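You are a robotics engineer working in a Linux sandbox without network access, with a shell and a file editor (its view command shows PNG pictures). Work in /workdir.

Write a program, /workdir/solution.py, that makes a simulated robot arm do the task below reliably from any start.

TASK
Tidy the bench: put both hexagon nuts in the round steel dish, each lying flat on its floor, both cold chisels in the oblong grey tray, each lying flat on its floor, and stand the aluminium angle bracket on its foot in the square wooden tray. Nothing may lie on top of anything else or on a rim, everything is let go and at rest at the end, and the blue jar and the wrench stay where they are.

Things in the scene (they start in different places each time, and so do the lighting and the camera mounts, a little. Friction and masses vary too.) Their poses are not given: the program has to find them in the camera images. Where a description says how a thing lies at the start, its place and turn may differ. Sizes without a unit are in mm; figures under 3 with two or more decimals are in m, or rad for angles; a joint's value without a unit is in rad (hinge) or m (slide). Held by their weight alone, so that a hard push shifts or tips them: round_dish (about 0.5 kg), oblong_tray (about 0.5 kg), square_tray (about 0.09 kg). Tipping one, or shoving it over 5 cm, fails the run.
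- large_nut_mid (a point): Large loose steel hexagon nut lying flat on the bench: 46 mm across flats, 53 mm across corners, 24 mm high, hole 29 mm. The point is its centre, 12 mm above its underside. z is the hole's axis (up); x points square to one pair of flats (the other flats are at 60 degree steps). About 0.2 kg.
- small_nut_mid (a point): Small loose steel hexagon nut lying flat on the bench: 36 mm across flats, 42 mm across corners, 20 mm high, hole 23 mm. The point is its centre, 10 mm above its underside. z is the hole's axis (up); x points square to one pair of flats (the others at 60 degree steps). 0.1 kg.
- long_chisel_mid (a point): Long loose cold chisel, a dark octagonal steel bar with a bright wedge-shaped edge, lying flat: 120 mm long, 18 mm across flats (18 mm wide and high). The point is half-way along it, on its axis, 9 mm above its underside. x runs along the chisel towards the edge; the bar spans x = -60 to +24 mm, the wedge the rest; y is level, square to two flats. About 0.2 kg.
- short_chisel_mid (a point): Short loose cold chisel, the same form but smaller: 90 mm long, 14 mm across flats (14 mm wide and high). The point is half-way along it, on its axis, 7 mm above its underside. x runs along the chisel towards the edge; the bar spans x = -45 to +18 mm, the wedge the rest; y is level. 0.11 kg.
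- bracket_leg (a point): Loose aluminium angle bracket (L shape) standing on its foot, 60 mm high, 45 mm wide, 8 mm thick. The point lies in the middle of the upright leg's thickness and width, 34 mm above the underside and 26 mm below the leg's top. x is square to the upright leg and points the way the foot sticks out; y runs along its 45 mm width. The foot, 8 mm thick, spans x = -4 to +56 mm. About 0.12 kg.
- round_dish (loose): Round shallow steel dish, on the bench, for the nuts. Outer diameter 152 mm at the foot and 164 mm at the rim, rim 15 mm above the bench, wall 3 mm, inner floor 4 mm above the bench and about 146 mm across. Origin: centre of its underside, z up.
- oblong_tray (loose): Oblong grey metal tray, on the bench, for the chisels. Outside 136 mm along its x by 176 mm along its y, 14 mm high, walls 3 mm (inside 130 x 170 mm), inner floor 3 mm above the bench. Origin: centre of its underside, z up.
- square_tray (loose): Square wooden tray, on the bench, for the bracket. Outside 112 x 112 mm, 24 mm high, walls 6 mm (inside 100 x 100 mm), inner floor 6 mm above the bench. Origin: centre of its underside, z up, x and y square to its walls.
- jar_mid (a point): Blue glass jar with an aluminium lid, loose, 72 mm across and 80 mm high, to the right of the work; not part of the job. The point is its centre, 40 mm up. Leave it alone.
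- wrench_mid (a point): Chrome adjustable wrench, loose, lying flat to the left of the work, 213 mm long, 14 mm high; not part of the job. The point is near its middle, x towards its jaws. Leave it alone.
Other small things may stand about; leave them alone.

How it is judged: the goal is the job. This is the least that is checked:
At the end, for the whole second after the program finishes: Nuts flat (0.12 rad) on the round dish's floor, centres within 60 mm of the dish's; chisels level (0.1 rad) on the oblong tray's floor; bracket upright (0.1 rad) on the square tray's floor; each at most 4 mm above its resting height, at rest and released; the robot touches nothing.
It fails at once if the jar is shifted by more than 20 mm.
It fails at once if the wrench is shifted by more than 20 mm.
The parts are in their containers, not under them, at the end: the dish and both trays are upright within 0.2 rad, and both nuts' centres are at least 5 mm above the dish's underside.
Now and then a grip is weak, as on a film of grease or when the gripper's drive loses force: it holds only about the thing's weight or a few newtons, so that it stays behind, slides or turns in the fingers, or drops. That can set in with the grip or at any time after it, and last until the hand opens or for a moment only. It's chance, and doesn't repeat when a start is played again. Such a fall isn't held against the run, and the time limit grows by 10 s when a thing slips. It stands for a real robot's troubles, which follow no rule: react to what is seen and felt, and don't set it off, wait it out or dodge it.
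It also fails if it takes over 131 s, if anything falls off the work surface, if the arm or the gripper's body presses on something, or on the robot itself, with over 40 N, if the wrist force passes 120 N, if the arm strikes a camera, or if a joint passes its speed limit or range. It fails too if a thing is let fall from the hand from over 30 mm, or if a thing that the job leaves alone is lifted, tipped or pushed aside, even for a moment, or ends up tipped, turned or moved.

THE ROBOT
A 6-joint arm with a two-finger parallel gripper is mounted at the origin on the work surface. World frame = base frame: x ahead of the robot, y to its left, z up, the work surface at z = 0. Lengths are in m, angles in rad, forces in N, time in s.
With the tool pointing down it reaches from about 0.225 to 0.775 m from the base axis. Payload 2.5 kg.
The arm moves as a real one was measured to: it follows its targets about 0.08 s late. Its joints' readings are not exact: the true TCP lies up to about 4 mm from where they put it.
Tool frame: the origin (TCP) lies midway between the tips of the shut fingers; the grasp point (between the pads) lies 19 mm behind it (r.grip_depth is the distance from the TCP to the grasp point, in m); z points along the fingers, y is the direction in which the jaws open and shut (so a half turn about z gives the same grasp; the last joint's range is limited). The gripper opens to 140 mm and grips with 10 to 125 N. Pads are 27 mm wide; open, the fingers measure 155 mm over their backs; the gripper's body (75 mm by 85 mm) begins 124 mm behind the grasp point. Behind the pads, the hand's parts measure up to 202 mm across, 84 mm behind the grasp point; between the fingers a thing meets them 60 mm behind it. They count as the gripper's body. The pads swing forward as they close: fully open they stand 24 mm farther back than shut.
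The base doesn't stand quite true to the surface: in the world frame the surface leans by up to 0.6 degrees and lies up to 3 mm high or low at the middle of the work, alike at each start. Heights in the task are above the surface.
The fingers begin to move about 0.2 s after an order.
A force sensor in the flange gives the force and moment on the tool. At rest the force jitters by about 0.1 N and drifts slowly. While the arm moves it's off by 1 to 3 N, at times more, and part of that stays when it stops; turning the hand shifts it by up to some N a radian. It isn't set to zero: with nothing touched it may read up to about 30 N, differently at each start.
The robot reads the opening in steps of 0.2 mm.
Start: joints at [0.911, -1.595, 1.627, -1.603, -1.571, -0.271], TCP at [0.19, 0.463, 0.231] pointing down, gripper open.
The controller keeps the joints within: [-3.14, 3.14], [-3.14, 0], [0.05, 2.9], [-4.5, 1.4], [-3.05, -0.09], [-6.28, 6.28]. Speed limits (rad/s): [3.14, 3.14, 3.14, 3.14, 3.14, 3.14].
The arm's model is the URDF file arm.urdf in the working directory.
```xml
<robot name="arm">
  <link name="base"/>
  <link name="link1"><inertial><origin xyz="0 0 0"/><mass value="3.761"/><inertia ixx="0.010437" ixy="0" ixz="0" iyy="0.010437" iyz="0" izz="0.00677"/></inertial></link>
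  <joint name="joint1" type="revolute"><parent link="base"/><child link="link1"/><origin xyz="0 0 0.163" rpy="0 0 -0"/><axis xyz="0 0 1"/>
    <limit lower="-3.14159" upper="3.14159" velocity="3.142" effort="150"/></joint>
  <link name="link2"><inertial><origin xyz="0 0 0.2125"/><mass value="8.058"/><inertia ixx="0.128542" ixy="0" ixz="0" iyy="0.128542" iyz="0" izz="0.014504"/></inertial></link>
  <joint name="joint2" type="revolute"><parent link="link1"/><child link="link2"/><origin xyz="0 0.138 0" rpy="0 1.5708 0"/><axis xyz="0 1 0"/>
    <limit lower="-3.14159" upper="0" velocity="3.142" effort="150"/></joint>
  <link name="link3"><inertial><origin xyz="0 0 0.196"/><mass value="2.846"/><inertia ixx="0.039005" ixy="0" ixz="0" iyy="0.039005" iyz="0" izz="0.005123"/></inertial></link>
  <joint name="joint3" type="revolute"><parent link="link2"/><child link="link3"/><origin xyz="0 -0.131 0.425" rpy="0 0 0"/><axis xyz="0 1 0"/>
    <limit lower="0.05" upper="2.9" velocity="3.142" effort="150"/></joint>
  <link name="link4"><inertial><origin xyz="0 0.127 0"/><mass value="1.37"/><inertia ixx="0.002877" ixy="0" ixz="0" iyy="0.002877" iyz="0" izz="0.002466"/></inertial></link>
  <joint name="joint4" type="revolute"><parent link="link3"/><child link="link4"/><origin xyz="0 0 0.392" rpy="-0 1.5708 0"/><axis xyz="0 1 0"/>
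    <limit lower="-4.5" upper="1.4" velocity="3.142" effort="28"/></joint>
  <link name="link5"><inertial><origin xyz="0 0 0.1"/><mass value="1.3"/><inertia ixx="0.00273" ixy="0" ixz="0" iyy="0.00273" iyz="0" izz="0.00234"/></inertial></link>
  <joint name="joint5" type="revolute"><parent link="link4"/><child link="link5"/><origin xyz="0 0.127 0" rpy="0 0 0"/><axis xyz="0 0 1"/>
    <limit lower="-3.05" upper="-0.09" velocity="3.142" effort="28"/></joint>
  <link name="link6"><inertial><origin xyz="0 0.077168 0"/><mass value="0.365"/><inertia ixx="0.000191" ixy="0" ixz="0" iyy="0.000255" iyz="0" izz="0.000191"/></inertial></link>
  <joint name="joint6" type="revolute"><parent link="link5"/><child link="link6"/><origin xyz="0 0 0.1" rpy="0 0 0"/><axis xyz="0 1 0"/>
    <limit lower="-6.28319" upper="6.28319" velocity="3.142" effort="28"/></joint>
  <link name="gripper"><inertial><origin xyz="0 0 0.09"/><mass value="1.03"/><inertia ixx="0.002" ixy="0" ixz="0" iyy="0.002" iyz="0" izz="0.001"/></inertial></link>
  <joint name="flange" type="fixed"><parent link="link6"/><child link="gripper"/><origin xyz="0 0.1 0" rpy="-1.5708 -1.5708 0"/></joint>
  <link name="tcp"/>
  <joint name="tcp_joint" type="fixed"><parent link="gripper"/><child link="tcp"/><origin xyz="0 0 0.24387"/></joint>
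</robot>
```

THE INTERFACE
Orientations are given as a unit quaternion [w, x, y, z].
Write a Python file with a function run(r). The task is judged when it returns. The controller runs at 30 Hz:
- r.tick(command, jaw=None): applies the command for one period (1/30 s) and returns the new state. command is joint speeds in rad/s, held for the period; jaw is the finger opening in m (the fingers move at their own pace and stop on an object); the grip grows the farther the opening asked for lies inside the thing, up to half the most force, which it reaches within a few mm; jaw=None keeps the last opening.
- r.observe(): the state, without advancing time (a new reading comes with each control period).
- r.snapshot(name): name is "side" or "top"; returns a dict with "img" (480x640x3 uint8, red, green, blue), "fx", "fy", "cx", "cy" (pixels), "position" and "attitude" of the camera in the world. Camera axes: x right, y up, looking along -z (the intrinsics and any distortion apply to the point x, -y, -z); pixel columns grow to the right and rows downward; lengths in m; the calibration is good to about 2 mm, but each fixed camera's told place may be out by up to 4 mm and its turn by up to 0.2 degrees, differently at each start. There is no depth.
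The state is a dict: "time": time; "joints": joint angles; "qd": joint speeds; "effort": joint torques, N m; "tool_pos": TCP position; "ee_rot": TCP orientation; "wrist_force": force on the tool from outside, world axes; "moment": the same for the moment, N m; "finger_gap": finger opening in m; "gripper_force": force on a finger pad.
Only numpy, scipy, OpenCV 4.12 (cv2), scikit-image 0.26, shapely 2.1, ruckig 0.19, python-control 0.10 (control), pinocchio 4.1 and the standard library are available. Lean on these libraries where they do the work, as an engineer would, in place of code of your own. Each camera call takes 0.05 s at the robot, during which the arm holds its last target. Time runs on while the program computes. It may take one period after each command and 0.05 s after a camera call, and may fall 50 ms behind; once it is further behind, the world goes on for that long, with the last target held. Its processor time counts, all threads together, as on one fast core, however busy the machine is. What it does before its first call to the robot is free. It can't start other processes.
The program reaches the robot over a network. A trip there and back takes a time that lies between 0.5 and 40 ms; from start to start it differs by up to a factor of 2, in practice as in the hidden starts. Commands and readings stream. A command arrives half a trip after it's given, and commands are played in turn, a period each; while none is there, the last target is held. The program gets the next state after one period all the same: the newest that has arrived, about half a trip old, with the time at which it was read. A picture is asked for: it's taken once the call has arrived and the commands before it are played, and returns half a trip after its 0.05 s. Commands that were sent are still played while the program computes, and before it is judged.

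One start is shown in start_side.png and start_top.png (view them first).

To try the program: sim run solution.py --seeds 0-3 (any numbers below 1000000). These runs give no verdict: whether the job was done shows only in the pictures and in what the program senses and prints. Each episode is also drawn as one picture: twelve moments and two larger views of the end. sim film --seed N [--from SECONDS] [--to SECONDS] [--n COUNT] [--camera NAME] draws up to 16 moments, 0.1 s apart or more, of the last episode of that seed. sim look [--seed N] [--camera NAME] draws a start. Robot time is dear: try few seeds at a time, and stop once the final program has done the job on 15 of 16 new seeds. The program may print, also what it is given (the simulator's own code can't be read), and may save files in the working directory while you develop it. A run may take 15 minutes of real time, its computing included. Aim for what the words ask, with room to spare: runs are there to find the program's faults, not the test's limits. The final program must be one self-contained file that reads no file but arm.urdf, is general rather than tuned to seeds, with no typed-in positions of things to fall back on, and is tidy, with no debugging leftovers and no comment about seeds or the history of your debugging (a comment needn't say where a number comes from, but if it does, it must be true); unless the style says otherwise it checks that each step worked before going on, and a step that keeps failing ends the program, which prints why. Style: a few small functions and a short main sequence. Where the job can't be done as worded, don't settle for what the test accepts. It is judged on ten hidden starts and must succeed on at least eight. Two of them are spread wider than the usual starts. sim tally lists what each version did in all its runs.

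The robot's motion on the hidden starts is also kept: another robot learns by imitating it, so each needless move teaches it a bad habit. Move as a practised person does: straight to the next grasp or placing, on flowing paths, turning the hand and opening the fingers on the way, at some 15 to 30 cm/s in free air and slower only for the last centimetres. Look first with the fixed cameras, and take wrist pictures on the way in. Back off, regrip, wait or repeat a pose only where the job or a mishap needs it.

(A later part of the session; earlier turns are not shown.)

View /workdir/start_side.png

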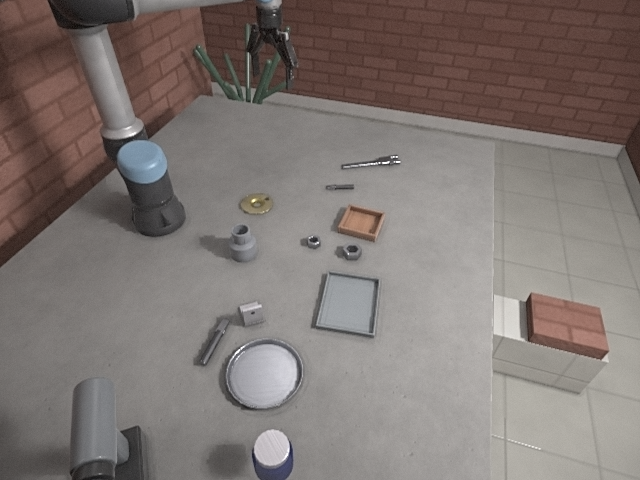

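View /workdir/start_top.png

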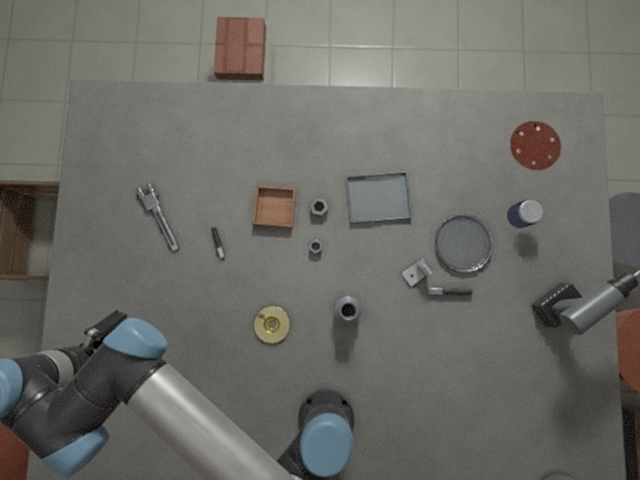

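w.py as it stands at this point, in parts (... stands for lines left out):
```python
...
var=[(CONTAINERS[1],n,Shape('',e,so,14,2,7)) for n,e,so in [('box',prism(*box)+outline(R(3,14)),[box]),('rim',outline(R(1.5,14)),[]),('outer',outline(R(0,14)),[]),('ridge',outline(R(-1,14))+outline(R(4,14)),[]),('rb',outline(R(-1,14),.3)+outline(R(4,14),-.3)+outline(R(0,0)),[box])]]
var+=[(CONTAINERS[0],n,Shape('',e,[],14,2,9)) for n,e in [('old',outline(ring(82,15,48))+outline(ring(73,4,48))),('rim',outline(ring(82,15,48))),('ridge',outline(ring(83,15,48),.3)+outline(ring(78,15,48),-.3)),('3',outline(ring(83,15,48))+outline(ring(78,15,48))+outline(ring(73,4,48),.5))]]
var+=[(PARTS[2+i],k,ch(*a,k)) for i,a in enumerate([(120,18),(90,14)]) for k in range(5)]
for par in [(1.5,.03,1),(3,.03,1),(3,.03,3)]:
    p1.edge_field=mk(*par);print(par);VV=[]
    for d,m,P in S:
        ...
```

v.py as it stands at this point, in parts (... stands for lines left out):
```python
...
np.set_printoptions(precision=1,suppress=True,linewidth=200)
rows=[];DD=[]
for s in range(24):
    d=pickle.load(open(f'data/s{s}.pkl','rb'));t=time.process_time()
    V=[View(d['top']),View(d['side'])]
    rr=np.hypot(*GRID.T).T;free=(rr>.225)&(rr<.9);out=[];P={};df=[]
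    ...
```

```bash
cd /workdir; python3 - <<'E'
s=open('w.py').read()
s=s[:s.index('for par in')]+'''
p1.edge_field=mk(3,.03,1);rows=[]
for d,m,P in S:
    V=[View(d['top']),View(d['side'])];V[0].eye+=m/2;V[1].eye-=m/2;row=[];o=[]
    for i,a in enumerate([(120,18),(90,14)]):
        c=PARTS[2+i];free=(rr>.225)&(rr<.8)&~((GRID[...,0]<.27)&(GRID[...,1]>.4))
        for k in P:
            if k not in PARTS[2+i:4]: free&=~footprint(moved(P[k],k.points),.015)
        for kind,vs in((2,V[:1]),(3,[V[0],V[0],V[1]])):
            sh=ch(*a,kind);sc,p=refine(vs,sh,guesses(V[0],sh,free));s2,_=refine(vs,sh,guesses(V[0],sh,free&~footprint(moved(p,sh.points),.02)));o.append('%.2f(%.2f)'%(sc,s2))
            X,Y=np.meshgrid(np.arange(-80,80,.667),np.arange(-26,26,.667))
            im=sample(np.clip((np.exp(V[0].image)-30)*1.5,0,255).astype('u1'),*V[0].project(np.stack([X,Y,X*0+.6*a[1]],-1)*MM@p[:3,:3].T+p[:3,3]))
            for q in sh.points: im[round((q[1]*1e3+26)*1.5),round((q[0]*1e3+80)*1.5)]=(255,0,0)
            row.append(im)
    rows.append(np.hstack(row));print(*o)
cv2.imwrite('pics/a.png',np.hstack([np.vstack(rows[:12]),np.vstack(rows[12:])])[...,::-1])
'''
open('w2.py','w').write(s)
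E
OMP_NUM_THREADS=1 python3 w2.py
```

View /workdir/pics/a.png

```text
2.16(1.24) 1.44(0.92) 1.22(1.13) 0.78(0.70)
2.03(1.33) 1.52(0.86) 1.24(1.14) 0.68(0.68)
1.71(1.21) 1.21(0.86) 1.68(1.22) 1.13(0.68)
1.71(1.33) 1.25(0.84) 1.53(1.22) 1.13(0.72)
1.93(1.13) 1.30(0.77) 1.53(1.11) 1.11(0.67)
1.73(1.16) 1.30(0.91) 1.82(1.11) 1.35(0.65)
1.72(1.07) 1.44(0.76) 1.51(1.05) 1.06(0.69)
1.65(1.15) 1.51(0.79) 1.67(1.10) 1.06(0.72)
1.99(1.30) 1.39(0.95) 1.68(1.25) 1.51(0.83)
1.92(1.37) 1.20(0.85) 1.08(1.02) 0.72(0.68)
1.63(1.24) 1.19(0.96) 1.82(1.17) 1.31(0.76)
1.65(1.16) 1.37(0.83) 1.59(1.09) 1.46(0.72)
1.87(1.40) 1.31(0.95) 1.92(1.15) 1.50(0.65)
1.80(1.36) 1.25(0.95) 1.31(1.04) 1.11(0.81)
2.00(1.26) 1.53(0.85) 1.65(1.07) 1.09(0.67)
1.77(1.20) 1.31(0.90) 1.90(0.97) 1.44(0.77)
1.67(1.14) 1.17(0.89) 1.95(1.10) 1.40(0.67)
1.70(1.08) 1.19(0.82) 1.76(1.08) 1.26(0.73)
1.86(1.28) 1.23(0.83) 1.20(1.04) 0.74(0.74)
2.22(1.40) 1.64(0.93) 1.67(1.19) 1.20(0.77)
2.15(1.22) 1.43(0.72) 1.97(1.10) 1.35(0.64)
1.83(1.16) 1.17(0.68) 1.45(1.16) 0.81(0.67)
1.83(1.09) 1.53(0.77) 1.46(1.07) 1.20(0.87)
1.78(1.15) 1.36(0.86) 1.91(1.11) 1.30(0.67)
```

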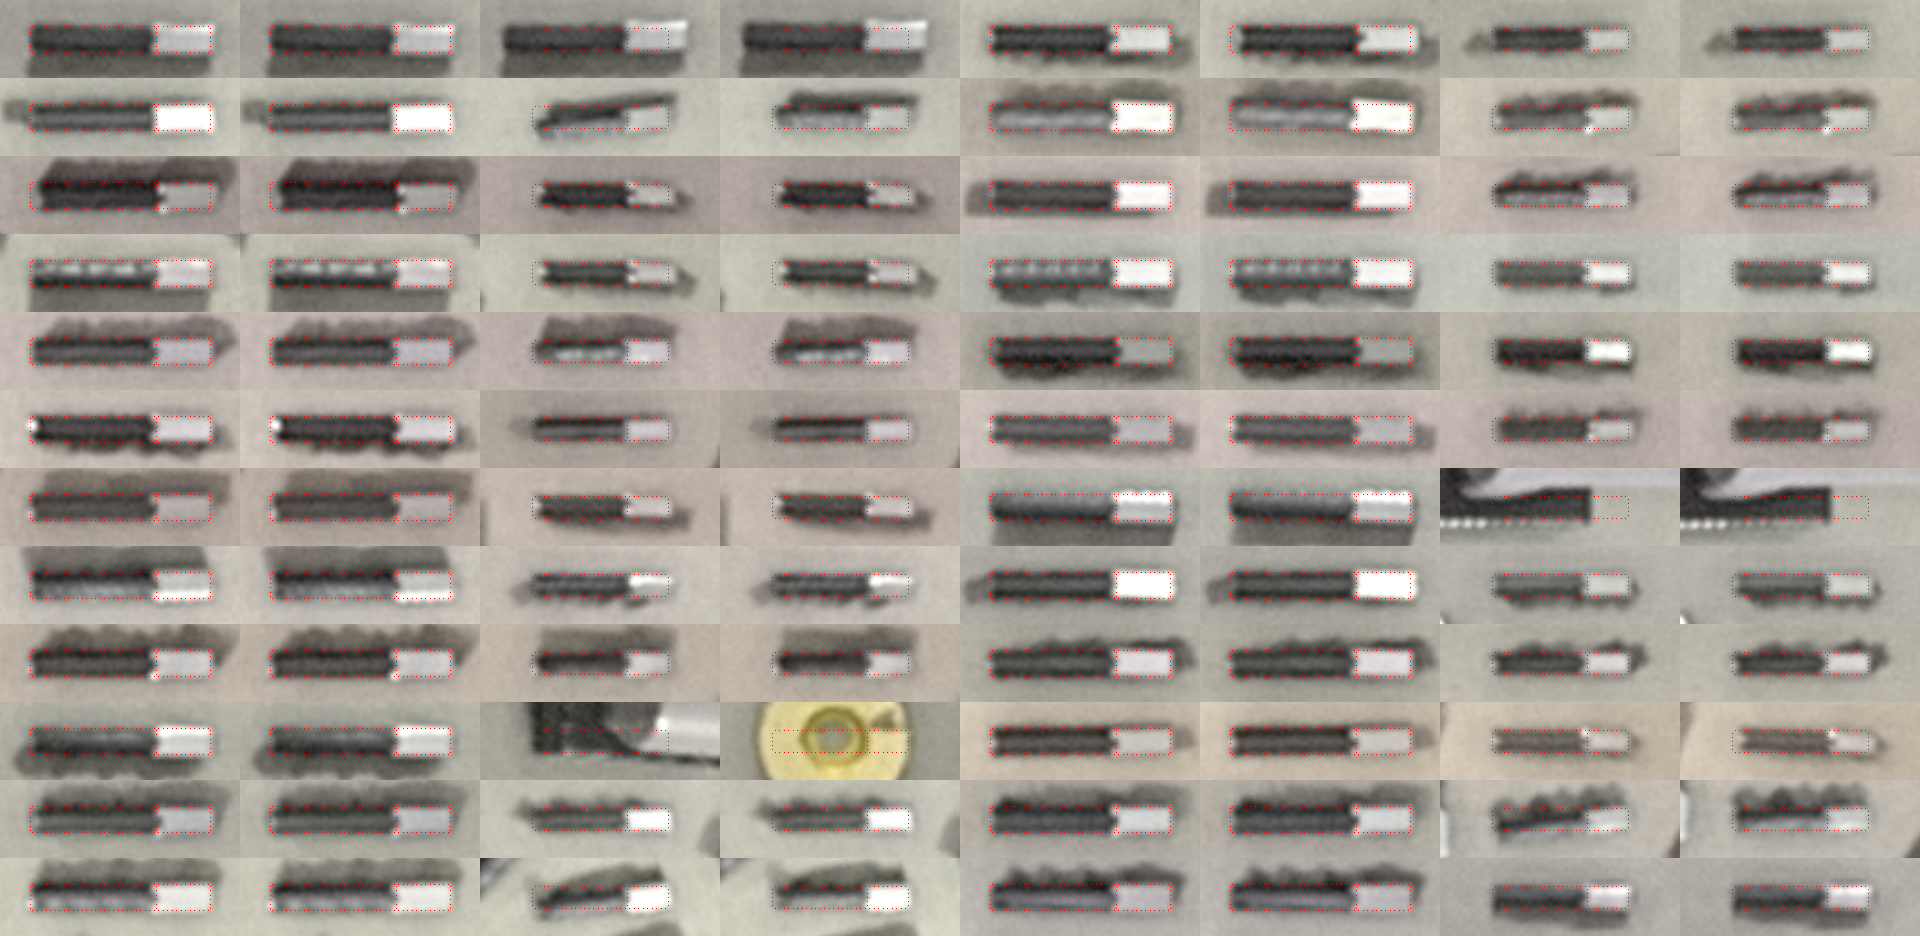

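```bash
cd /workdir; cat > solution.py <<'E'
"""Tidy the bench: nuts into the dish, chisels into the oblong tray, bracket into the square tray.

Things are found by fitting edge models to both fixed cameras. Their poses are 4x4 matrices in the
bench frame (z = 0 on the surface). The hand always points down, so its pose is (x, y, z, yaw).
Lengths are in m, except in the drawings of the shapes, which are in mm.
"""
from collections import Counter, deque, namedtuple
from itertools import permutations, product

import cv2
import numpy as np
import pinocchio as pin
from scipy import ndimage
from scipy.spatial import ConvexHull
from scipy.spatial.transform import Rotation
from shapely import MultiPoint, Point

cv2.setNumThreads(1)
MM = 1e-3
RATE = 30
ATTEMPTS = 4


class Failure(Exception):
    """The job cannot be finished."""


def pose(x=0.0, y=0.0, z=0.0, yaw=0.0, pitch=0.0, roll=0.0):
    return pin.SE3(pin.rpy.rpyToMatrix(roll, pitch, yaw), np.array([x, y, z], float)).homogeneous


def xyz_yaw(poses):
    return np.concatenate([poses[..., :3, 3], np.arctan2(poses[..., 1, :1], poses[..., 0, :1])], -1)


def moved(poses, points):
    """The points (n, 3) carried by one pose or by each of a stack of poses."""
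    return points @ np.swapaxes(poses[..., :3, :3], -1, -2) + poses[..., None, :3, 3]


def turns(count, span=2 * np.pi):
    return np.arange(count) * span / count


# The surface in the base frame, measured by touching it with the fingertips.
BENCH = pose(z=-0.7 * MM, roll=-0.0076)


# ---------------------------------------------------------------- shapes

def ring(radius, z, sides):
    angles = turns(sides) + np.pi / sides
    return np.c_[radius * np.cos(angles), radius * np.sin(angles), np.full(sides, z)]


def rectangle(x0, x1, width, z):
    y = width / 2
    return np.array([[x0, -y, z], [x1, -y, z], [x1, y, z], [x0, y, z]], float)


def outline(corners, shade=0):
    """Edges round an anticlockwise polygon that is brighter (shade > 0) or darker (< 0) inside."""
    return [(a, b, shade) for a, b in zip(corners, np.roll(corners, -1, axis=0))]


def prism(bottom, top):
    return outline(bottom) + outline(top) + [(a, b, 0) for a, b in zip(bottom, top)]


class Shape:
    """Points along a thing's edges, and the convex solids that can hide them.

    level is the height of the face best seen from above; symmetry counts the turns that look alike.
    """

    def __init__(self, name, edges, level, symmetry=1, spacing=3, solids=()):
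        self.name, self.level, self.symmetry = name, level * MM, symmetry
        samples = []
        for a, b, shade in edges:
            length = np.linalg.norm(b - a)
            count = max(1, round(length / spacing))
            samples += [[*(a + (b - a) * (i + 0.5) / count) * MM, *(b - a) / length, shade] for i in range(count)]
        samples = np.array(samples)
        self.points, self.tangents, self.shades = samples[:, :3], samples[:, 3:6], samples[:, 6]
        self.solids = [np.unique(ConvexHull(np.vstack(s) * MM).equations.round(6), axis=0) for s in solids]
        self.radius = np.hypot(*self.points[:, :2].T).max()

    def visible(self, poses, eye):
        """For each pose, which points the shape does not itself hide from the eye."""
        rays = moved(np.linalg.inv(poses), eye[None]) - self.points
        seen = np.ones(rays.shape[:-1], bool)
        for planes in self.solids:
            rate = rays @ planes[:, :3].T + 1e-9
            crossing = -(self.points @ planes[:, :3].T + planes[:, 3] + 0.1 * MM) / rate
            seen &= np.where(rate < 0, crossing, 0).max(-1) >= np.where(rate > 0, crossing, 1).min(-1)
        return seen


class Container(Shape):
    """floor is the outline of the inner floor."""

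    def __init__(self, name, edges, floor, **looks):
        super().__init__(name, edges, spacing=7, **looks)
        self.floor = floor * MM


class Part(Shape):
    """core must lie over the floor of home; slots are poses there; grasps are hand poses on the part."""

    def __init__(self, name, edges, home, core, slots, grasps, width, **looks):
        super().__init__(name, edges, **looks)
        self.home, self.core, self.width = home, np.array(core) * MM, width * MM
        self.slots, self.grasps = pose(z=home.floor[0, 2]) @ np.array(slots), np.array(grasps)


def nut(name, flats, height, hole):
    body = [ring(flats / np.sqrt(3), z, 6) for z in (0, height)]
    slots = [pose(yaw=side) @ pose(x * MM, yaw=yaw) for x, side, yaw in product((31, 38), turns(12), turns(12))]
    return Part(name, prism(*body) + outline(ring(hole / np.sqrt(3), height, 6), -1), DISH, body[0], slots,
                grasps=[pose(z=3 * MM, yaw=yaw + np.pi / 2) for yaw in turns(3)], width=flats,
                level=height, symmetry=6, solids=[body])


def chisel(name, length, flats):
    end, neck, balance = length / 2, length / 5, -0.05 * length
    bar = outline(rectangle(-end, neck, flats, 0.6 * flats), -0.5)
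    slope = rectangle(neck, end, flats, 0.9 * flats)
    slope[1:3, 2] = 0.55 * flats
    wedge = outline(slope, 0.5)
    # The short edges count several times: they tell a chisel from a strip of shadow.
    edges = bar[::2] + 3 * bar[3:] + 2 * wedge + wedge[1:2] + 3 * wedge[3:]
    slots = [pose(x * MM, yaw=yaw + np.pi / 2) for x, yaw in product((-36, -22, 22, 36), turns(2))]
    return Part(name, edges, OBLONG_TRAY, rectangle(-end, end, flats / 2, 0), slots,
                grasps=[pose((balance + x) * MM, z=2.5 * MM) for x in (0, -10, 10, -20, 20)], width=flats,
                level=0.6 * flats)


def bracket(name):
    profile = np.array([[-4, 0, 0], [56, 0, 0], [56, 0, 8], [4, 0, 8], [4, 0, 60], [-4, 0, 60]], float)
    foot, leg = [rectangle(-4, 56, 45, z) for z in (0, 8)], [rectangle(-4, 4, 45, z) for z in (0, 60)]
    edges = prism(profile - [0, 22.5, 0], profile + [0, 22.5, 0]) + outline(ring(4.5, 8, 16) + [34, 0, 0], -1)
    return Part(name, edges, SQUARE_TRAY, foot[0], [pose(yaw=yaw) @ pose(-25 * MM) for yaw in turns(4)],
                grasps=[pose(z=22 * MM, yaw=np.pi / 2)], width=8, level=8, spacing=4, solids=[foot, leg])


DISH = Container("round dish", outline(ring(83, 15, 48), 0.3) + outline(ring(78, 15, 48), -0.3),
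                 floor=ring(73, 4, 48), level=15, symmetry=48)
OBLONG_TRAY = Container("oblong tray", outline(rectangle(-66.5, 66.5, 173, 14)),
                        floor=rectangle(-65, 65, 170, 3), level=14, symmetry=2)
SQUARE_TRAY = Container("square tray",
                        outline(rectangle(-56, 56, 112, 24), 1) + outline(rectangle(-50, 50, 100, 24), -1),
                        floor=rectangle(-50, 50, 100, 6), level=24, symmetry=4)
WRENCH = Shape("wrench", outline(rectangle(-106, 32, 20, 12)) + outline(rectangle(32, 106, 44, 12))
               + outline(rectangle(-92, 18, 7, 12), -1), level=12, spacing=7)
LARGE_NUT, SMALL_NUT = nut("large nut", 46, 24, 29), nut("small nut", 36, 20, 23)
LONG_CHISEL, SHORT_CHISEL = chisel("long chisel", 120, 18), chisel("short chisel", 90, 14)
BRACKET = bracket("bracket")
CONTAINERS = DISH, OBLONG_TRAY, SQUARE_TRAY
PARTS = LARGE_NUT, SMALL_NUT, LONG_CHISEL, SHORT_CHISEL, BRACKET

# ---------------------------------------------------------------- vision

CELL = 3 * MM
GRID = np.stack(np.meshgrid(0.16 + CELL * np.arange(240), -0.72 + CELL * np.arange(480), indexing="ij"), -1)
LEAST_MATCH = 0.5


def edge_field(image):
    """The contrast-normalised gradient (x, y, then the same with its angle doubled) and its raw strength."""
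    def grey(colours):
        return cv2.transform(colours, np.full((1, 3), 1 / 3))

    gx, gy = (cv2.Scharr(image, cv2.CV_32F, *order, scale=1 / 32) for order in ((1, 0), (0, 1)))
    strength = np.sqrt(grey(gx * gx + gy * gy)) + 1e-6
    field = cv2.merge([grey(gx), grey(gy), grey(gx * gx - gy * gy) / strength, grey(2 * gx * gy) / strength])
    return field / (cv2.GaussianBlur(strength, (0, 0), 3) + 0.03)[..., None], strength


def edge_weights(nx, ny, shades):
    """What edge_field holds at an edge whose inward normal in the image is (nx, ny)."""
    either = 1 - 0.5 * np.abs(shades)
    return np.stack([shades * nx, shades * ny, either * (nx * nx - ny * ny), either * 2 * nx * ny], -1)


def sample(image, u, v):
    return cv2.remap(image, u.astype(np.float32), v.astype(np.float32), cv2.INTER_CUBIC)


class View:
    """The mean of three pictures from a camera, whose told place is corrected by shift."""

    def __init__(self, arm, camera, shift):
        shots = [arm.robot.snapshot(camera) for _ in range(3)]
        self.lens = shots[0]
        self.eye = moved(np.linalg.inv(BENCH), self.lens["position"][None])[0] + shift
        self.axes = BENCH[:3, :3].T @ Rotation.from_quat(self.lens["attitude"], scalar_first=True).as_matrix()
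        self.image = np.log(np.mean([shot["img"] for shot in shots], axis=0, dtype=np.float32) + 30)
        self.field, self.strength = edge_field(self.image)
        for centre, radius in self.discs(arm.skeleton(arm.joints)):
            for layer in (self.field, self.strength):
                cv2.circle(layer, centre.astype(int), int(radius), 0, -1)

    def project(self, points):
        x, y, z = np.moveaxis((points - self.eye) @ self.axes, -1, 0)
        return self.lens["cx"] - self.lens["fx"] * x / z, self.lens["cy"] + self.lens["fy"] * y / z

    def discs(self, skeleton):
        """Centres and radii of discs that cover the arm in the picture."""
        depths = np.maximum((self.eye - skeleton) @ self.axes[:, 2], LINK_RADIUS)
        return zip(np.c_[self.project(skeleton)], self.lens["fx"] * LINK_RADIUS / depths)

    def hidden_share(self, points, skeleton):
        pixels = np.c_[self.project(points)]
        return np.any([np.hypot(*(pixels - centre).T) < radius for centre, radius in self.discs(skeleton)], 0).mean()

    def rectified(self, image, z, grid=GRID):
        return sample(image, *self.project(np.insert(grid, 2, z, axis=-1)))

    def silhouettes(self):
        edges = cv2.morphologyEx(np.uint8(self.strength > 0.03), cv2.MORPH_CLOSE, np.ones((9, 9)))
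        return np.float32(ndimage.binary_fill_holes(edges))

    def match(self, shape, poses):
        """How well the picture's edges agree with the shape's; each row of poses holds near neighbours."""
        seen = shape.visible(poses[:, 0], self.eye).repeat(poses.shape[1], axis=0)
        flat = poses.reshape(-1, 4, 4)
        u, v = self.project(moved(flat, shape.points))
        du, dv = np.subtract(self.project(moved(flat, shape.points + MM * shape.tangents)), (u, v))
        length = np.sqrt(du * du + dv * dv) + 1e-9
        expected = edge_weights(dv / length, -du / length, shape.shades)
        agreement = np.einsum("...c,...c", sample(self.field, u, v), expected)
        return np.average(agreement, weights=seen * length, axis=-1).reshape(poses.shape[:2])


def guesses(top, shape, allowed):
    """Likely poses in the allowed cells, from correlating the shape's plan with the top picture."""
    spectra = [cv2.dft(channel) for channel in cv2.split(edge_field(top.rectified(top.image, shape.level))[0])]
    allowed = allowed & (top.rectified(top.strength, shape.level) != 0)
    plan = (np.abs(shape.points[:, 2] - shape.level) < 12 * MM) & (np.abs(shape.tangents[:, 2]) < 0.9)
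    span = 2 * np.pi / shape.symmetry
    peaks = []
    for yaw in turns(int(np.ceil(span * min(shape.radius, 0.08) / (2.5 * CELL))), span):
        cells = np.round(moved(pose(yaw=yaw), shape.points[plan])[:, :2] / CELL).astype(int)
        tx, ty, _ = moved(pose(yaw=yaw), shape.tangents[plan]).T
        template = np.zeros((4, *allowed.shape), np.float32)
        np.add.at(template, (slice(None), *cells.T), edge_weights(tx, -ty, shape.shades[plan]).T)
        products = (cv2.mulSpectrums(s, cv2.dft(t), 0, conjB=True) for s, t in zip(spectra, template))
        score = cv2.idft(sum(products)) * allowed
        for _ in range(4):
            _, best, _, (column, row) = cv2.minMaxLoc(score)
            peaks.append((best, *GRID[row, column], yaw))
            cv2.circle(score, (column, row), 5, 0, -1)
    return np.array([pose(x, y, 0, yaw) for _, x, y, yaw in sorted(peaks, reverse=True)[:24]])


def refine(views, shape, poses, flat=True):
    """The best (match, pose) reached by climbing from the poses; the first view counts double."""
    axes = np.diag([1, 1, 1, *[1 / shape.radius] * 3])[[0, 1, 3] if flat else slice(None)]
    for step in np.repeat([2.5, 2, 1.5, 1, 0.5, 0.25], 2 if flat else 5) * MM:
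        nudges = [np.eye(4)] + [pose(*(sign * step * axis)) for axis in axes for sign in (-1, 1)]
        tries = poses[:, None] @ np.array(nudges)
        scores = np.average([view.match(shape, tries) for view in views], 0, weights=(2, 1)[:len(views)])
        keep = np.argsort(-scores.max(1))[:max(2, int(len(poses) * (0.7 if flat else 0.85)))]
        poses = tries[keep, scores.argmax(1)[keep]]
    return scores.max(), poses[0]


def footprint(points, margin):
    """Grid cells within a margin of the points' convex outline."""
    cells = np.round((points[:, :2] - GRID[0, 0]) / CELL).astype(np.int32)
    hull, mask = cv2.convexHull(cells[:, ::-1].copy()), np.zeros(GRID.shape[:2], np.uint8)
    cv2.fillConvexPoly(mask, hull, 1)
    return cv2.polylines(mask, [hull], True, 1, max(1, round(2 * margin / CELL))) > 0


class Scene:
    """Where everything is."""

    def __init__(self, arm):
        self.poses, self.shift = {}, np.zeros(3)
        self.views = self.first_views = self.photograph(arm)
        for shape in (SQUARE_TRAY, BRACKET, LARGE_NUT):
            self.find(shape)
        self.align_cameras()
        for shape in (DISH, OBLONG_TRAY, WRENCH, LONG_CHISEL, SHORT_CHISEL, SMALL_NUT):
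            self.find(shape)
        self.clutter = self.find_clutter()

    def photograph(self, arm):
        return View(arm, "top", self.shift), View(arm, "side", -self.shift)

    def points(self, shape):
        return moved(self.poses[shape], shape.points)

    def area(self, shape, corners):
        return MultiPoint(moved(self.poses[shape], corners)[:, :2]).convex_hull

    def free_of(self, shapes, margin):
        free = np.ones(GRID.shape[:2], bool)
        for shape in shapes:
            free &= ~footprint(self.points(shape), margin)
        return free

    def fit(self, shape, starts, flat=True):
        score, self.poses[shape] = refine(self.views, shape, starts, flat)
        if score < LEAST_MATCH:
            raise Failure(f"cannot find the {shape.name} in the pictures")

    def find(self, shape):
        self.fit(shape, guesses(self.views[0], shape, self.free_of(self.poses, 15 * MM)))

    def align_cameras(self):
        """Share the cameras' disagreement about the things found so far evenly between them."""
        seen = [[refine([view], shape, at[None])[1][:3, 3] for shape, at in self.poses.items()] for view in self.views]
        self.shift = np.median(np.subtract(seen[1], seen[0]), axis=0) / 2
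        self.views[0].eye += self.shift
        self.views[1].eye -= self.shift
        for shape, at in self.poses.items():
            self.fit(shape, at[None])

    def find_clutter(self):
        """Columns (x, y, height) that both cameras' silhouettes allow outside the known things."""
        grid, heights = GRID[::3, ::3], np.arange(0.01, 0.3, 0.01)
        inside = np.ones((len(heights), *grid.shape[:2]), bool)
        for view in self.views:
            mask = view.silhouettes()
            for shape in self.poses if view is self.views[0] else ():
                hull = cv2.convexHull(np.int32(np.c_[view.project(self.points(shape))]))
                cv2.polylines(cv2.fillConvexPoly(mask, hull, 0), [hull], True, 0, 9)
            mask = cv2.morphologyEx(mask, cv2.MORPH_OPEN, np.ones((7, 7)))
            inside &= np.array([view.rectified(mask, z, grid) for z in heights]) > 0.5
        tops = (inside * heights[:, None, None]).max(0)
        return np.c_[grid[tops > 0], tops[tops > 0]]

    def obstacles(self, without=None):
        return np.vstack([self.clutter] + [self.points(shape) for shape in self.poses if shape is not without])

    def update(self, arm, parts):
        """Look again for parts that have been handled; they may lie anywhere, even aslant on a rim."""
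        self.views = self.photograph(arm)
        top = self.views[0]
        for container in CONTAINERS:
            if not top.hidden_share(self.points(container), arm.skeleton(arm.joints)):
                self.poses[container] = refine(self.views, container, self.poses[container][None])[1]
        new_edges = top.rectified(top.strength - self.first_views[0].strength, 10 * MM) > 0.04
        changed = ndimage.maximum_filter(new_edges, 11)
        for i, part in enumerate(parts):
            others = [other for other in PARTS if other not in parts[i:]]
            allowed = (changed | footprint(self.points(part), 0)) & self.free_of(others, 3 * MM)
            starts = guesses(top, part, allowed)
            self.fit(part, np.vstack([pose(z=3 * MM) @ starts, pose(z=12 * MM) @ starts]), flat=False)

    def floor_under(self, part):
        middle = self.area(part, part.core).centroid
        return max([0] + [c.floor[0, 2] for c in CONTAINERS if self.area(c, c.floor).contains(middle)])

    def is_home(self, part):
        """Whether the part is over its container's floor, off the rim and off the other parts."""
        core = self.area(part, part.core)
        return (self.area(part.home, part.home.floor).contains(core)
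                and not any(core.intersects(self.area(other, other.core)) for other in PARTS if other is not part))


# ---------------------------------------------------------------- arm

LINK_RADIUS = 0.065
CRUISE, CLIMB, APPROACH, CREEP = 0.28, 0.18, 0.05, 0.012
TURN_RATE = 1.5
TOUCH_FORCE = 5.0
SMOOTHING = np.hanning(19)[1:-1] / np.hanning(19).sum()


class Arm:
    """Streams straight segments through a smoothing window, which rounds them into one flowing move."""

    def __init__(self, robot):
        self.model = pin.buildModelFromUrdf("arm.urdf")
        self.data, self.tcp = self.model.createData(), self.model.getFrameId("tcp")
        self.robot, self.state = robot, robot.observe()
        self.joints = np.array(self.state["joints"])
        pin.framesForwardKinematics(self.model, self.data, self.joints)
        self.hand = xyz_yaw(np.linalg.inv(BENCH) @ self.data.oMf[self.tcp].homogeneous)
        self.forces = deque([self.state["wrist_force"][2]], maxlen=RATE // 2)

    @property
    def gap(self):
        return self.state["finger_gap"]

    def solve(self, hand):
        """Joint angles that put the hand there, pointing down."""
        goal = pose(*moved(BENCH, hand[None, :3])[0], hand[3], roll=np.pi)
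        joints = self.joints.copy()
        joints[[0, 5]] += np.arctan2(hand[1], hand[0]) - np.arctan2(self.hand[1], self.hand[0])
        for _ in range(5):
            jacobian = pin.computeFrameJacobian(self.model, self.data, joints, self.tcp, pin.LOCAL_WORLD_ALIGNED)
            now = self.data.oMf[self.tcp]
            error = np.r_[goal[:3, 3] - now.translation, pin.log3(goal[:3, :3] @ now.rotation.T)]
            joints += np.clip(np.linalg.solve(jacobian, error), -0.6, 0.6)
        return joints

    def skeleton(self, joints):
        """Points along the links, from the shoulder to the gripper's body."""
        pin.framesForwardKinematics(self.model, self.data, joints)
        knots = [link.translation.copy() for link in self.data.oMi[2:]]
        knots.insert(1, self.data.oMi[2].act(self.model.jointPlacements[3].translation * [0, 0, 1]))
        knots.append(self.data.oMf[self.tcp].translation + [0, 0, LINK_RADIUS])
        return np.vstack([np.linspace(a, b, 7) for a, b in zip(knots, knots[1:])])

    def tick(self, hand, jaw=None):
        joints = self.solve(hand)
        self.state = self.robot.tick((joints - self.joints) * RATE, jaw)
        self.joints, self.hand = joints, hand
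        self.forces.append(self.state["wrist_force"][2])

    def move(self, waypoints, jaw=None, abort=lambda: False, touch=TOUCH_FORCE):
        """Pass the (hand pose, speed) waypoints, setting the jaw half-way to the second one.

        Brakes smoothly on abort(). Stops dead, and returns True, on meeting something while descending.
        """
        path, jaw_step = [self.hand], 0
        for i, (goal, speed) in enumerate(waypoints):
            change = goal - path[-1]
            count = int(np.ceil(RATE * max(np.linalg.norm(change[:3]) / speed, abs(change[3]) / TURN_RATE)))
            if i == 1:
                jaw_step = len(path) + max(count // 2, 4)
            path.extend(np.linspace(path[-1], goal, count + 1)[1:])
        window = deque([self.hand] * len(SMOOTHING), maxlen=len(SMOOTHING))
        step = 1
        while step < len(path) + len(SMOOTHING) - 1:
            window.append(path[min(step, len(path) - 1)])
            descending = window[-1][2] < window[0][2]
            self.tick(SMOOTHING @ window, jaw if step >= jaw_step else None)
            if descending and self.forces[-1] - np.median(self.forces) > touch:
                reached = moved(np.linalg.inv(BENCH), self.state["tool_pos"][None])[0]
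                self.tick(np.r_[self.hand[:2], reached[2], self.hand[3]])
                return True
            if abort():
                del path[step + 1:]
            step += 1
        return False

    def set_jaw(self, opening):
        """Order an opening and wait until the fingers have stopped."""
        gaps = []
        while len(gaps) < 9 or (np.ptp(gaps[-3:]) > 0.3 * MM and len(gaps) < 1.5 * RATE):
            self.tick(self.hand, opening)
            gaps.append(self.gap)


# ---------------------------------------------------------------- planning

ENTRY_GAP, RELEASE_GAP = 24 * MM, 12 * MM
Plan = namedtuple("Plan", "cost pick grasp place")


def above(hand, z):
    return np.r_[hand[:2], z, hand[3]]


def hand_boxes(opening, load=None):
    """The hand, and the points it holds, as boxes (x, y, half x, half y, underside) about the fingertips."""
    half = opening / 2
    boxes = [(0, 0, 0.014, half + 0.009, 0), (0, 0, 0.019, half + 0.035, 0.06),
             (0, 0, 0.019, half / 2 + 0.066, 0.1), (0, 0, 0.045, half / 2 + 0.066, 0.14)]
    if load is not None:
        low, high = load.min(0), load.max(0)
        boxes.append((*(low + high)[:2] / 2, *(high - low)[:2] / 2, low[2]))
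    return np.array(boxes)


def gaps_to(obstacles, hands, boxes):
    """Level distances (hand, box, obstacle), and the hand heights (box, obstacle) that just pass over."""
    low, high = hands[:, :2].min(0) - 0.15, hands[:, :2].max(0) + 0.15
    near = obstacles[np.all((obstacles[:, :2] > low) & (obstacles[:, :2] < high), axis=1)]
    local = ((near[:, :2] - hands[:, None, :2]) @ [1, 1j] * np.exp(-1j * hands[:, 3:]))[:, None]
    x, y, half_x, half_y, underside = boxes.T[..., None]
    distances = np.hypot((abs(local.real - x) - half_x).clip(0), (abs(local.imag - y) - half_y).clip(0))
    return distances, near[:, 2] - underside


def crowding(obstacles, hands, boxes):
    """For each hand pose, 0 with room to spare, rising to 1 at a collision."""
    distances, heights = gaps_to(obstacles, hands, boxes)
    room = distances.min((1, 2), initial=14 * MM, where=heights + MM > hands[:, 2, None, None])
    return (1 - room / (14 * MM)) ** 3


def crossing(obstacles, start, goal, boxes):
    """Waypoints up from start and over whatever is in the way to above goal."""
    distances, heights = gaps_to(obstacles, np.linspace(start, goal, 40), boxes)
    z = max(heights[distances.min(0) < 12 * MM].max(initial=0) + 25 * MM, goal[2])
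    return [(above(start, max(z, start[2])), CLIMB), (above(goal, z), CRUISE)]


def nearest_turn(hands, yaw, period):
    """Rewrite the hands' yaws as the equivalent nearest to yaw; returns a small cost for the turn."""
    hands[:, 3] = yaw + (hands[:, 3] - yaw + period / 2) % period - period / 2
    return 0.02 * abs(hands[:, 3] - yaw)


def plan_transfer(scene, part, hand):
    """The roomiest grasp and slot for a part, with little turning of the hand."""
    obstacles = scene.obstacles(without=part)
    lying = pose(*above(xyz_yaw(scene.poses[part]), scene.floor_under(part)))
    grasps = np.vstack([pose(z=lift * MM) @ part.grasps for lift in (0, 7, 14, 23)])
    picks = xyz_yaw(lying @ grasps)
    # Biasing the reference yaw keeps the last joint within its range.
    costs = nearest_turn(picks, np.clip(hand[3], -2, 2), np.pi)
    costs += crowding(obstacles, picks, hand_boxes(part.width + ENTRY_GAP))
    costs += abs(grasps - part.grasps[0])[:, :3, 3] @ [15, 15, 60]
    costs += picks[:, 2] > scene.points(part)[:, 2].max() - 4 * MM
    pick = picks[costs.argmin()]
    grasp = np.linalg.inv(lying) @ pose(*pick)
    places = xyz_yaw(scene.poses[part.home] @ part.slots @ grasp)
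    boxes = hand_boxes(part.width + RELEASE_GAP, moved(np.linalg.inv(grasp), part.points))
    slot_costs = nearest_turn(places, pick[3], 2 * np.pi) + crowding(obstacles, places, boxes)
    slot_costs += 3 * np.hypot(*part.slots[:, :2, 3].T) + 0.2 * np.hypot(*(places - pick)[:, :2].T)
    return Plan(costs.min(), pick, grasp, places[slot_costs.argmin()])


def choose_next(scene, parts, hand):
    """The part, and its plan, that starts the shortest round; hemmed-in parts wait for their neighbours."""
    plans = {part: plan_transfer(scene, part, hand) for part in parts}

    def cost(order):
        starts = [hand] + [plans[part].place for part in order]
        return plans[order[0]].cost + sum(np.hypot(*(plans[p].pick - s)[:2]) for p, s in zip(order, starts))

    part = min(permutations(parts), key=cost)[0]
    return part, plans[part]


# ---------------------------------------------------------------- steps

def holds(arm, part):
    return part.width - 3 * MM < arm.gap < 1.17 * part.width + 2 * MM


def pick_up(arm, scene, part, plan):
    """Reach for the part and close on it; returns whether it is between the fingers."""
    opening = part.width + ENTRY_GAP
    entry = above(plan.pick, scene.points(part)[:, 2].max() + 8 * MM)
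    way = crossing(scene.obstacles(), arm.hand, entry, hand_boxes(max(opening, arm.gap)))
    if arm.move(way + [(entry, CLIMB), (plan.pick, APPROACH)], jaw=opening):
        arm.move([(above(arm.hand, arm.hand[2] + 3 * MM), APPROACH)])
    arm.set_jaw(max(0, part.width - 12 * MM))
    return holds(arm, part)


def set_down(arm, scene, part, plan):
    """Carry the part to its slot and lower it until it touches; returns whether it met the floor as expected."""
    def lost():
        return not holds(arm, part)

    floor = plan.place[2]
    entry, near, deepest = (above(plan.place, floor + rise * MM) for rise in (25, 4, -4))
    boxes = hand_boxes(part.width, moved(np.linalg.inv(plan.grasp), part.points))
    way = crossing(scene.obstacles(without=part), arm.hand, entry, boxes)
    touched = arm.move(way + [(entry, CLIMB), (near, APPROACH), (deepest, CREEP)], abort=lost)
    scene.poses[part] = pose(*arm.hand) @ np.linalg.inv(plan.grasp)
    return touched and not lost() and abs(arm.hand[2] - floor) < 3 * MM


def look_again(arm, scene, parts):
    """Take the arm just out of the cameras' way and find the parts anew."""
    wanted = np.vstack([ring(part.radius + 30 * MM, 0, 12) + [*scene.poses[part][:2, 3], 0] for part in parts])
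    stands = np.array([[reach * np.cos(bearing), reach * np.sin(bearing), 0.15, arm.hand[3]]
                       for reach, bearing in product((0.28, 0.36, 0.46, 0.56), np.linspace(-0.9, 1.2, 11))])
    boxes = hand_boxes(arm.gap)
    hidden = [[view.hidden_share(wanted, skeleton) for view in scene.views]
              for skeleton in (arm.skeleton(arm.solve(stand)) for stand in stands)]
    costs = np.hypot(*(stands - arm.hand)[:, :2].T) + np.dot(hidden, [10, 5])
    stand = stands[np.argmin(costs + crowding(scene.clutter, stands, boxes))]
    clear, over = crossing(scene.obstacles(), arm.hand, above(stand, 0), boxes)
    arm.move([clear, (above(stand, max(stand[2], over[0][2])), CRUISE)])
    scene.update(arm, parts)


def transfer(arm, scene, part, plan):
    """One try at putting a part away; returns whether it is home."""
    placed = pick_up(arm, scene, part, plan) and set_down(arm, scene, part, plan)
    arm.set_jaw(max(arm.gap, part.width) + RELEASE_GAP)
    if not placed:
        print(f"The {part.name} was missed or has slipped; looking for it.")
        look_again(arm, scene, [part])
    return scene.is_home(part)


def tidy(arm):
    scene, to_do, tries = Scene(arm), list(PARTS), Counter()
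    while to_do:
        part, plan = choose_next(scene, to_do, arm.hand)
        tries[part] += 1
        if tries[part] > ATTEMPTS:
            raise Failure(f"the {part.name} is not in the {part.home.name} after {ATTEMPTS} tries")
        if transfer(arm, scene, part, plan):
            to_do.remove(part)
        if not to_do:
            look_again(arm, scene, PARTS)
            to_do = [part for part in PARTS if not scene.is_home(part)]


def run(r):
    try:
        tidy(Arm(r))
        print("Done: all five parts are seen in their containers.")
    except Failure as reason:
        print(f"Stopped: {reason}.")
E
cat > v.py <<'E'
import solution as S
from solution import *
import pickle,sys,time
np.set_printoptions(precision=1,suppress=True,linewidth=200)
class Fake:
    def __init__(s,d):s.d=d;s.i=0
    def observe(s):return s.d['state']
    def snapshot(s,n):s.i+=1;return s.d[n][s.i%3]
def fit(self,shape,starts,flat=True):
    sc,self.poses[shape]=refine(self.views,shape,starts,flat);SC[shape]=sc
Scene.fit=fit
ims=[]
for s in range(int(sys.argv[1]),int(sys.argv[2])):
    SC={};arm=Arm(Fake(pickle.load(open(f'data/s{s}.pkl','rb'))));t=time.process_time();sc=Scene(arm);t1=time.process_time();choose_next(sc,PARTS,arm.hand);t2=time.process_time()
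    alt={c:refine(sc.views,c,guesses(sc.views[0],c,sc.free_of(list(sc.poses)[:i+1],.015)))[0] for i,c in enumerate(sc.poses)}
    pl=[plan_transfer(sc,p,arm.hand) for p in PARTS]
    print(s,*['%.2f(%.2f)'%(SC[c],alt[c]) for c in SC],'%.2f %.2fs'%(t1-t,t2-t1),['%.2f'%p.cost for p in pl])
    v=sc.views[0];im=cv2.resize(v.rectified(np.clip((np.exp(v.image)-30)*1.3,0,255).astype('u1'),.01),None,fx=1.35,fy=1.35)
    def px(p):return tuple(int(a) for a in((p[:2]-GRID[0,0])/CELL*1.35+.7)[::-1])
    for p in sc.clutter: cv2.circle(im,px(p),1,(0,255,0) if p[2]<.055 else (255,255,0) if p[2]<.125 else (255,0,255),-1)
    for c in sc.poses:
        for p in sc.points(c):cv2.circle(im,px(p),0,(255,0,0),-1)
    for c,p in zip(PARTS,pl):
        cv2.polylines(im,[np.array([px(q) for q in moved(pose(*p.pick),rectangle(-.014,.014,c.width+.042,0))])],True,(0,0,255))
    cv2.putText(im,str(s),(5,25),0,.8,(0,255,255),2);ims.append(im)
for j in range(len(ims)//12):cv2.imwrite(f'pics/v{j}.png',np.vstack([np.hstack(ims[i:i+3]) for i in range(12*j,12*j+12,3)])[...,::-1])
E
OMP_NUM_THREADS=1 python3 v.py 0 24
```

View /workdir/pics/v0.png

```text
0 1.48(0.70) 1.25(0.49) 1.31(0.72) 0.92(0.35) 1.51(0.62) 1.18(0.70) 1.37(0.86) 1.32(0.62) 1.01(0.79) 1.68 0.09s ['0.37', '0.01', '1.01', '0.64', '0.00']
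1 1.19(0.53) 1.29(0.50) 0.91(0.78) 0.68(0.34) 1.29(0.47) 1.04(0.56) 1.48(0.78) 0.62(0.62) 1.09(0.87) 1.53 0.03s ['1.01', '0.01', '0.01', '1.00', '1.02']
2 1.62(0.54) 1.09(0.49) 1.27(0.64) 0.76(0.36) 1.32(0.60) 1.19(0.72) 1.11(0.77) 1.10(0.66) 1.09(0.76) 1.22 0.04s ['0.03', '0.00', '1.01', '0.03', '0.02']
3 1.17(0.71) 0.95(0.48) 1.16(0.65) 0.80(0.37) 1.30(0.46) 1.19(0.51) 1.14(0.76) 1.03(0.64) 0.89(0.73) 1.41 0.07s ['0.01', '0.01', '0.01', '1.03', '0.04']
4 1.61(0.72) 1.24(0.44) 1.26(0.67) 0.88(0.29) 1.48(0.70) 1.11(0.62) 1.21(0.69) 1.02(0.65) 1.03(0.75) 1.62 0.04s ['0.43', '0.02', '0.01', '0.79', '1.03']
5 1.41(0.45) 1.29(0.89) 1.30(0.73) 0.88(0.32) 0.99(0.54) 1.14(0.63) 1.19(0.85) 1.27(0.65) 1.04(0.80) 1.66 0.02s ['0.01', '0.01', '0.02', '0.03', '1.03']
6 1.45(0.54) 1.21(0.49) 1.31(0.65) 1.03(0.44) 1.63(0.56) 1.22(0.69) 1.35(0.68) 0.98(0.62) 1.09(0.68) 1.41 0.06s ['1.00', '0.00', '1.01', '0.03', '0.02']
7 1.31(0.58) 1.19(0.51) 1.30(0.67) 1.00(0.36) 1.46(0.64) 1.15(0.57) 1.42(0.73) 0.99(0.67) 1.01(0.75) 1.37 0.05s ['0.01', '1.00', '0.02', '0.01', '1.00']
8 1.57(0.57) 1.32(0.46) 1.45(0.64) 1.00(0.38) 1.29(0.52) 1.22(0.57) 1.32(0.86) 1.41(0.74) 1.07(0.75) 1.55 0.04s ['0.23', '0.08', '1.00', '0.01', '1.02']
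9 1.54(0.52) 1.18(0.79) 1.24(0.67) 1.04(0.34) 1.44(0.51) 1.20(0.54) 1.14(0.79) 1.32(0.76) 1.12(0.81) 1.70 0.06s ['0.00', '0.01', '0.01', '0.01', '1.03']
10 1.46(0.62) 1.18(0.82) 1.15(0.67) 0.90(0.34) 1.49(0.62) 1.05(0.54) 1.11(0.89) 1.26(0.70) 1.02(0.75) 1.33 0.06s ['0.01', '0.00', '0.00', '1.03', '0.03']
11 1.39(0.54) 1.23(0.45) 1.20(0.68) 0.92(0.39) 1.36(0.56) 1.15(0.58) 1.29(0.77) 1.36(0.74) 1.13(0.85) 1.37 0.02s ['1.00', '0.01', '1.00', '0.75', '0.02']
12 1.12(0.46) 1.25(0.46) 1.34(0.74) 1.05(0.35) 1.43(0.53) 1.31(0.70) 1.21(0.88) 1.42(0.58) 1.10(0.83) 1.53 0.05s ['0.00', '0.02', '0.01', '0.03', '1.01']
13 1.36(0.50) 1.37(0.51) 1.33(0.64) 1.17(0.31) 1.18(0.54) 1.20(0.60) 1.17(0.86) 1.04(0.70) 1.25(0.72) 1.32 0.06s ['0.00', '0.00', '0.01', '1.01', '0.01']
14 1.17(0.43) 0.99(0.44) 1.21(0.64) 0.84(0.31) 1.50(0.43) 1.23(0.69) 1.45(0.78) 1.03(0.55) 1.14(0.76) 1.72 0.04s ['0.00', '0.00', '0.02', '0.07', '0.02']
15 1.54(0.44) 1.13(0.49) 1.30(0.70) 0.76(0.30) 1.21(0.47) 1.22(0.58) 1.23(0.81) 1.33(0.67) 1.14(0.77) 1.43 0.05s ['0.00', '0.03', '0.00', '0.01', '0.30']
16 1.34(0.44) 1.24(0.46) 1.22(0.74) 0.98(0.34) 1.35(0.46) 1.29(0.69) 1.09(0.82) 1.32(0.65) 0.97(0.79) 1.65 0.06s ['0.01', '0.03', '0.01', '0.00', '0.67']
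17 1.46(0.63) 1.21(0.45) 1.18(0.61) 0.81(0.32) 1.41(0.57) 1.09(0.54) 1.10(0.76) 1.22(0.67) 1.10(0.74) 1.29 0.03s ['0.00', '0.00', '1.03', '0.00', '1.03']
18 1.45(0.56) 1.16(0.46) 1.26(0.71) 0.79(0.35) 1.48(0.60) 1.15(0.57) 1.13(0.76) 1.00(0.66) 1.12(0.78) 1.49 0.06s ['0.02', '0.69', '0.00', '0.00', '0.01']
19 1.48(0.65) 1.12(0.50) 1.41(0.62) 0.92(0.29) 1.34(0.53) 1.15(0.61) 1.57(0.87) 1.09(0.72) 1.03(0.76) 1.37 0.04s ['0.01', '0.02', '0.02', '0.02', '0.01']
20 1.35(0.62) 1.38(0.41) 1.42(0.61) 1.01(0.36) 1.36(0.58) 1.16(0.64) 1.36(0.67) 1.29(0.61) 1.16(0.77) 1.73 0.03s ['0.01', '0.01', '0.01', '0.01', '1.02']
21 0.93(0.52) 1.05(0.51) 1.11(0.66) 0.73(0.31) 1.24(0.41) 1.08(0.69) 1.09(0.63) 0.80(0.59) 0.85(0.76) 1.57 0.03s ['0.01', '0.01', '1.02', '0.03', '0.02']
22 1.52(0.55) 1.44(0.52) 1.31(0.70) 0.99(0.43) 1.70(0.44) 1.14(0.69) 1.46(0.72) 1.12(0.78) 1.02(0.82) 1.55 0.05s ['0.01', '0.00', '0.00', '0.02', '0.08']
23 1.51(0.53) 1.60(0.49) 1.14(0.65) 0.91(0.31) 1.27(0.50) 1.10(0.60) 1.27(0.78) 1.21(0.59) 1.08(0.75) 1.60 0.05s ['0.01', '0.00', '0.00', '0.01', '1.01']
```

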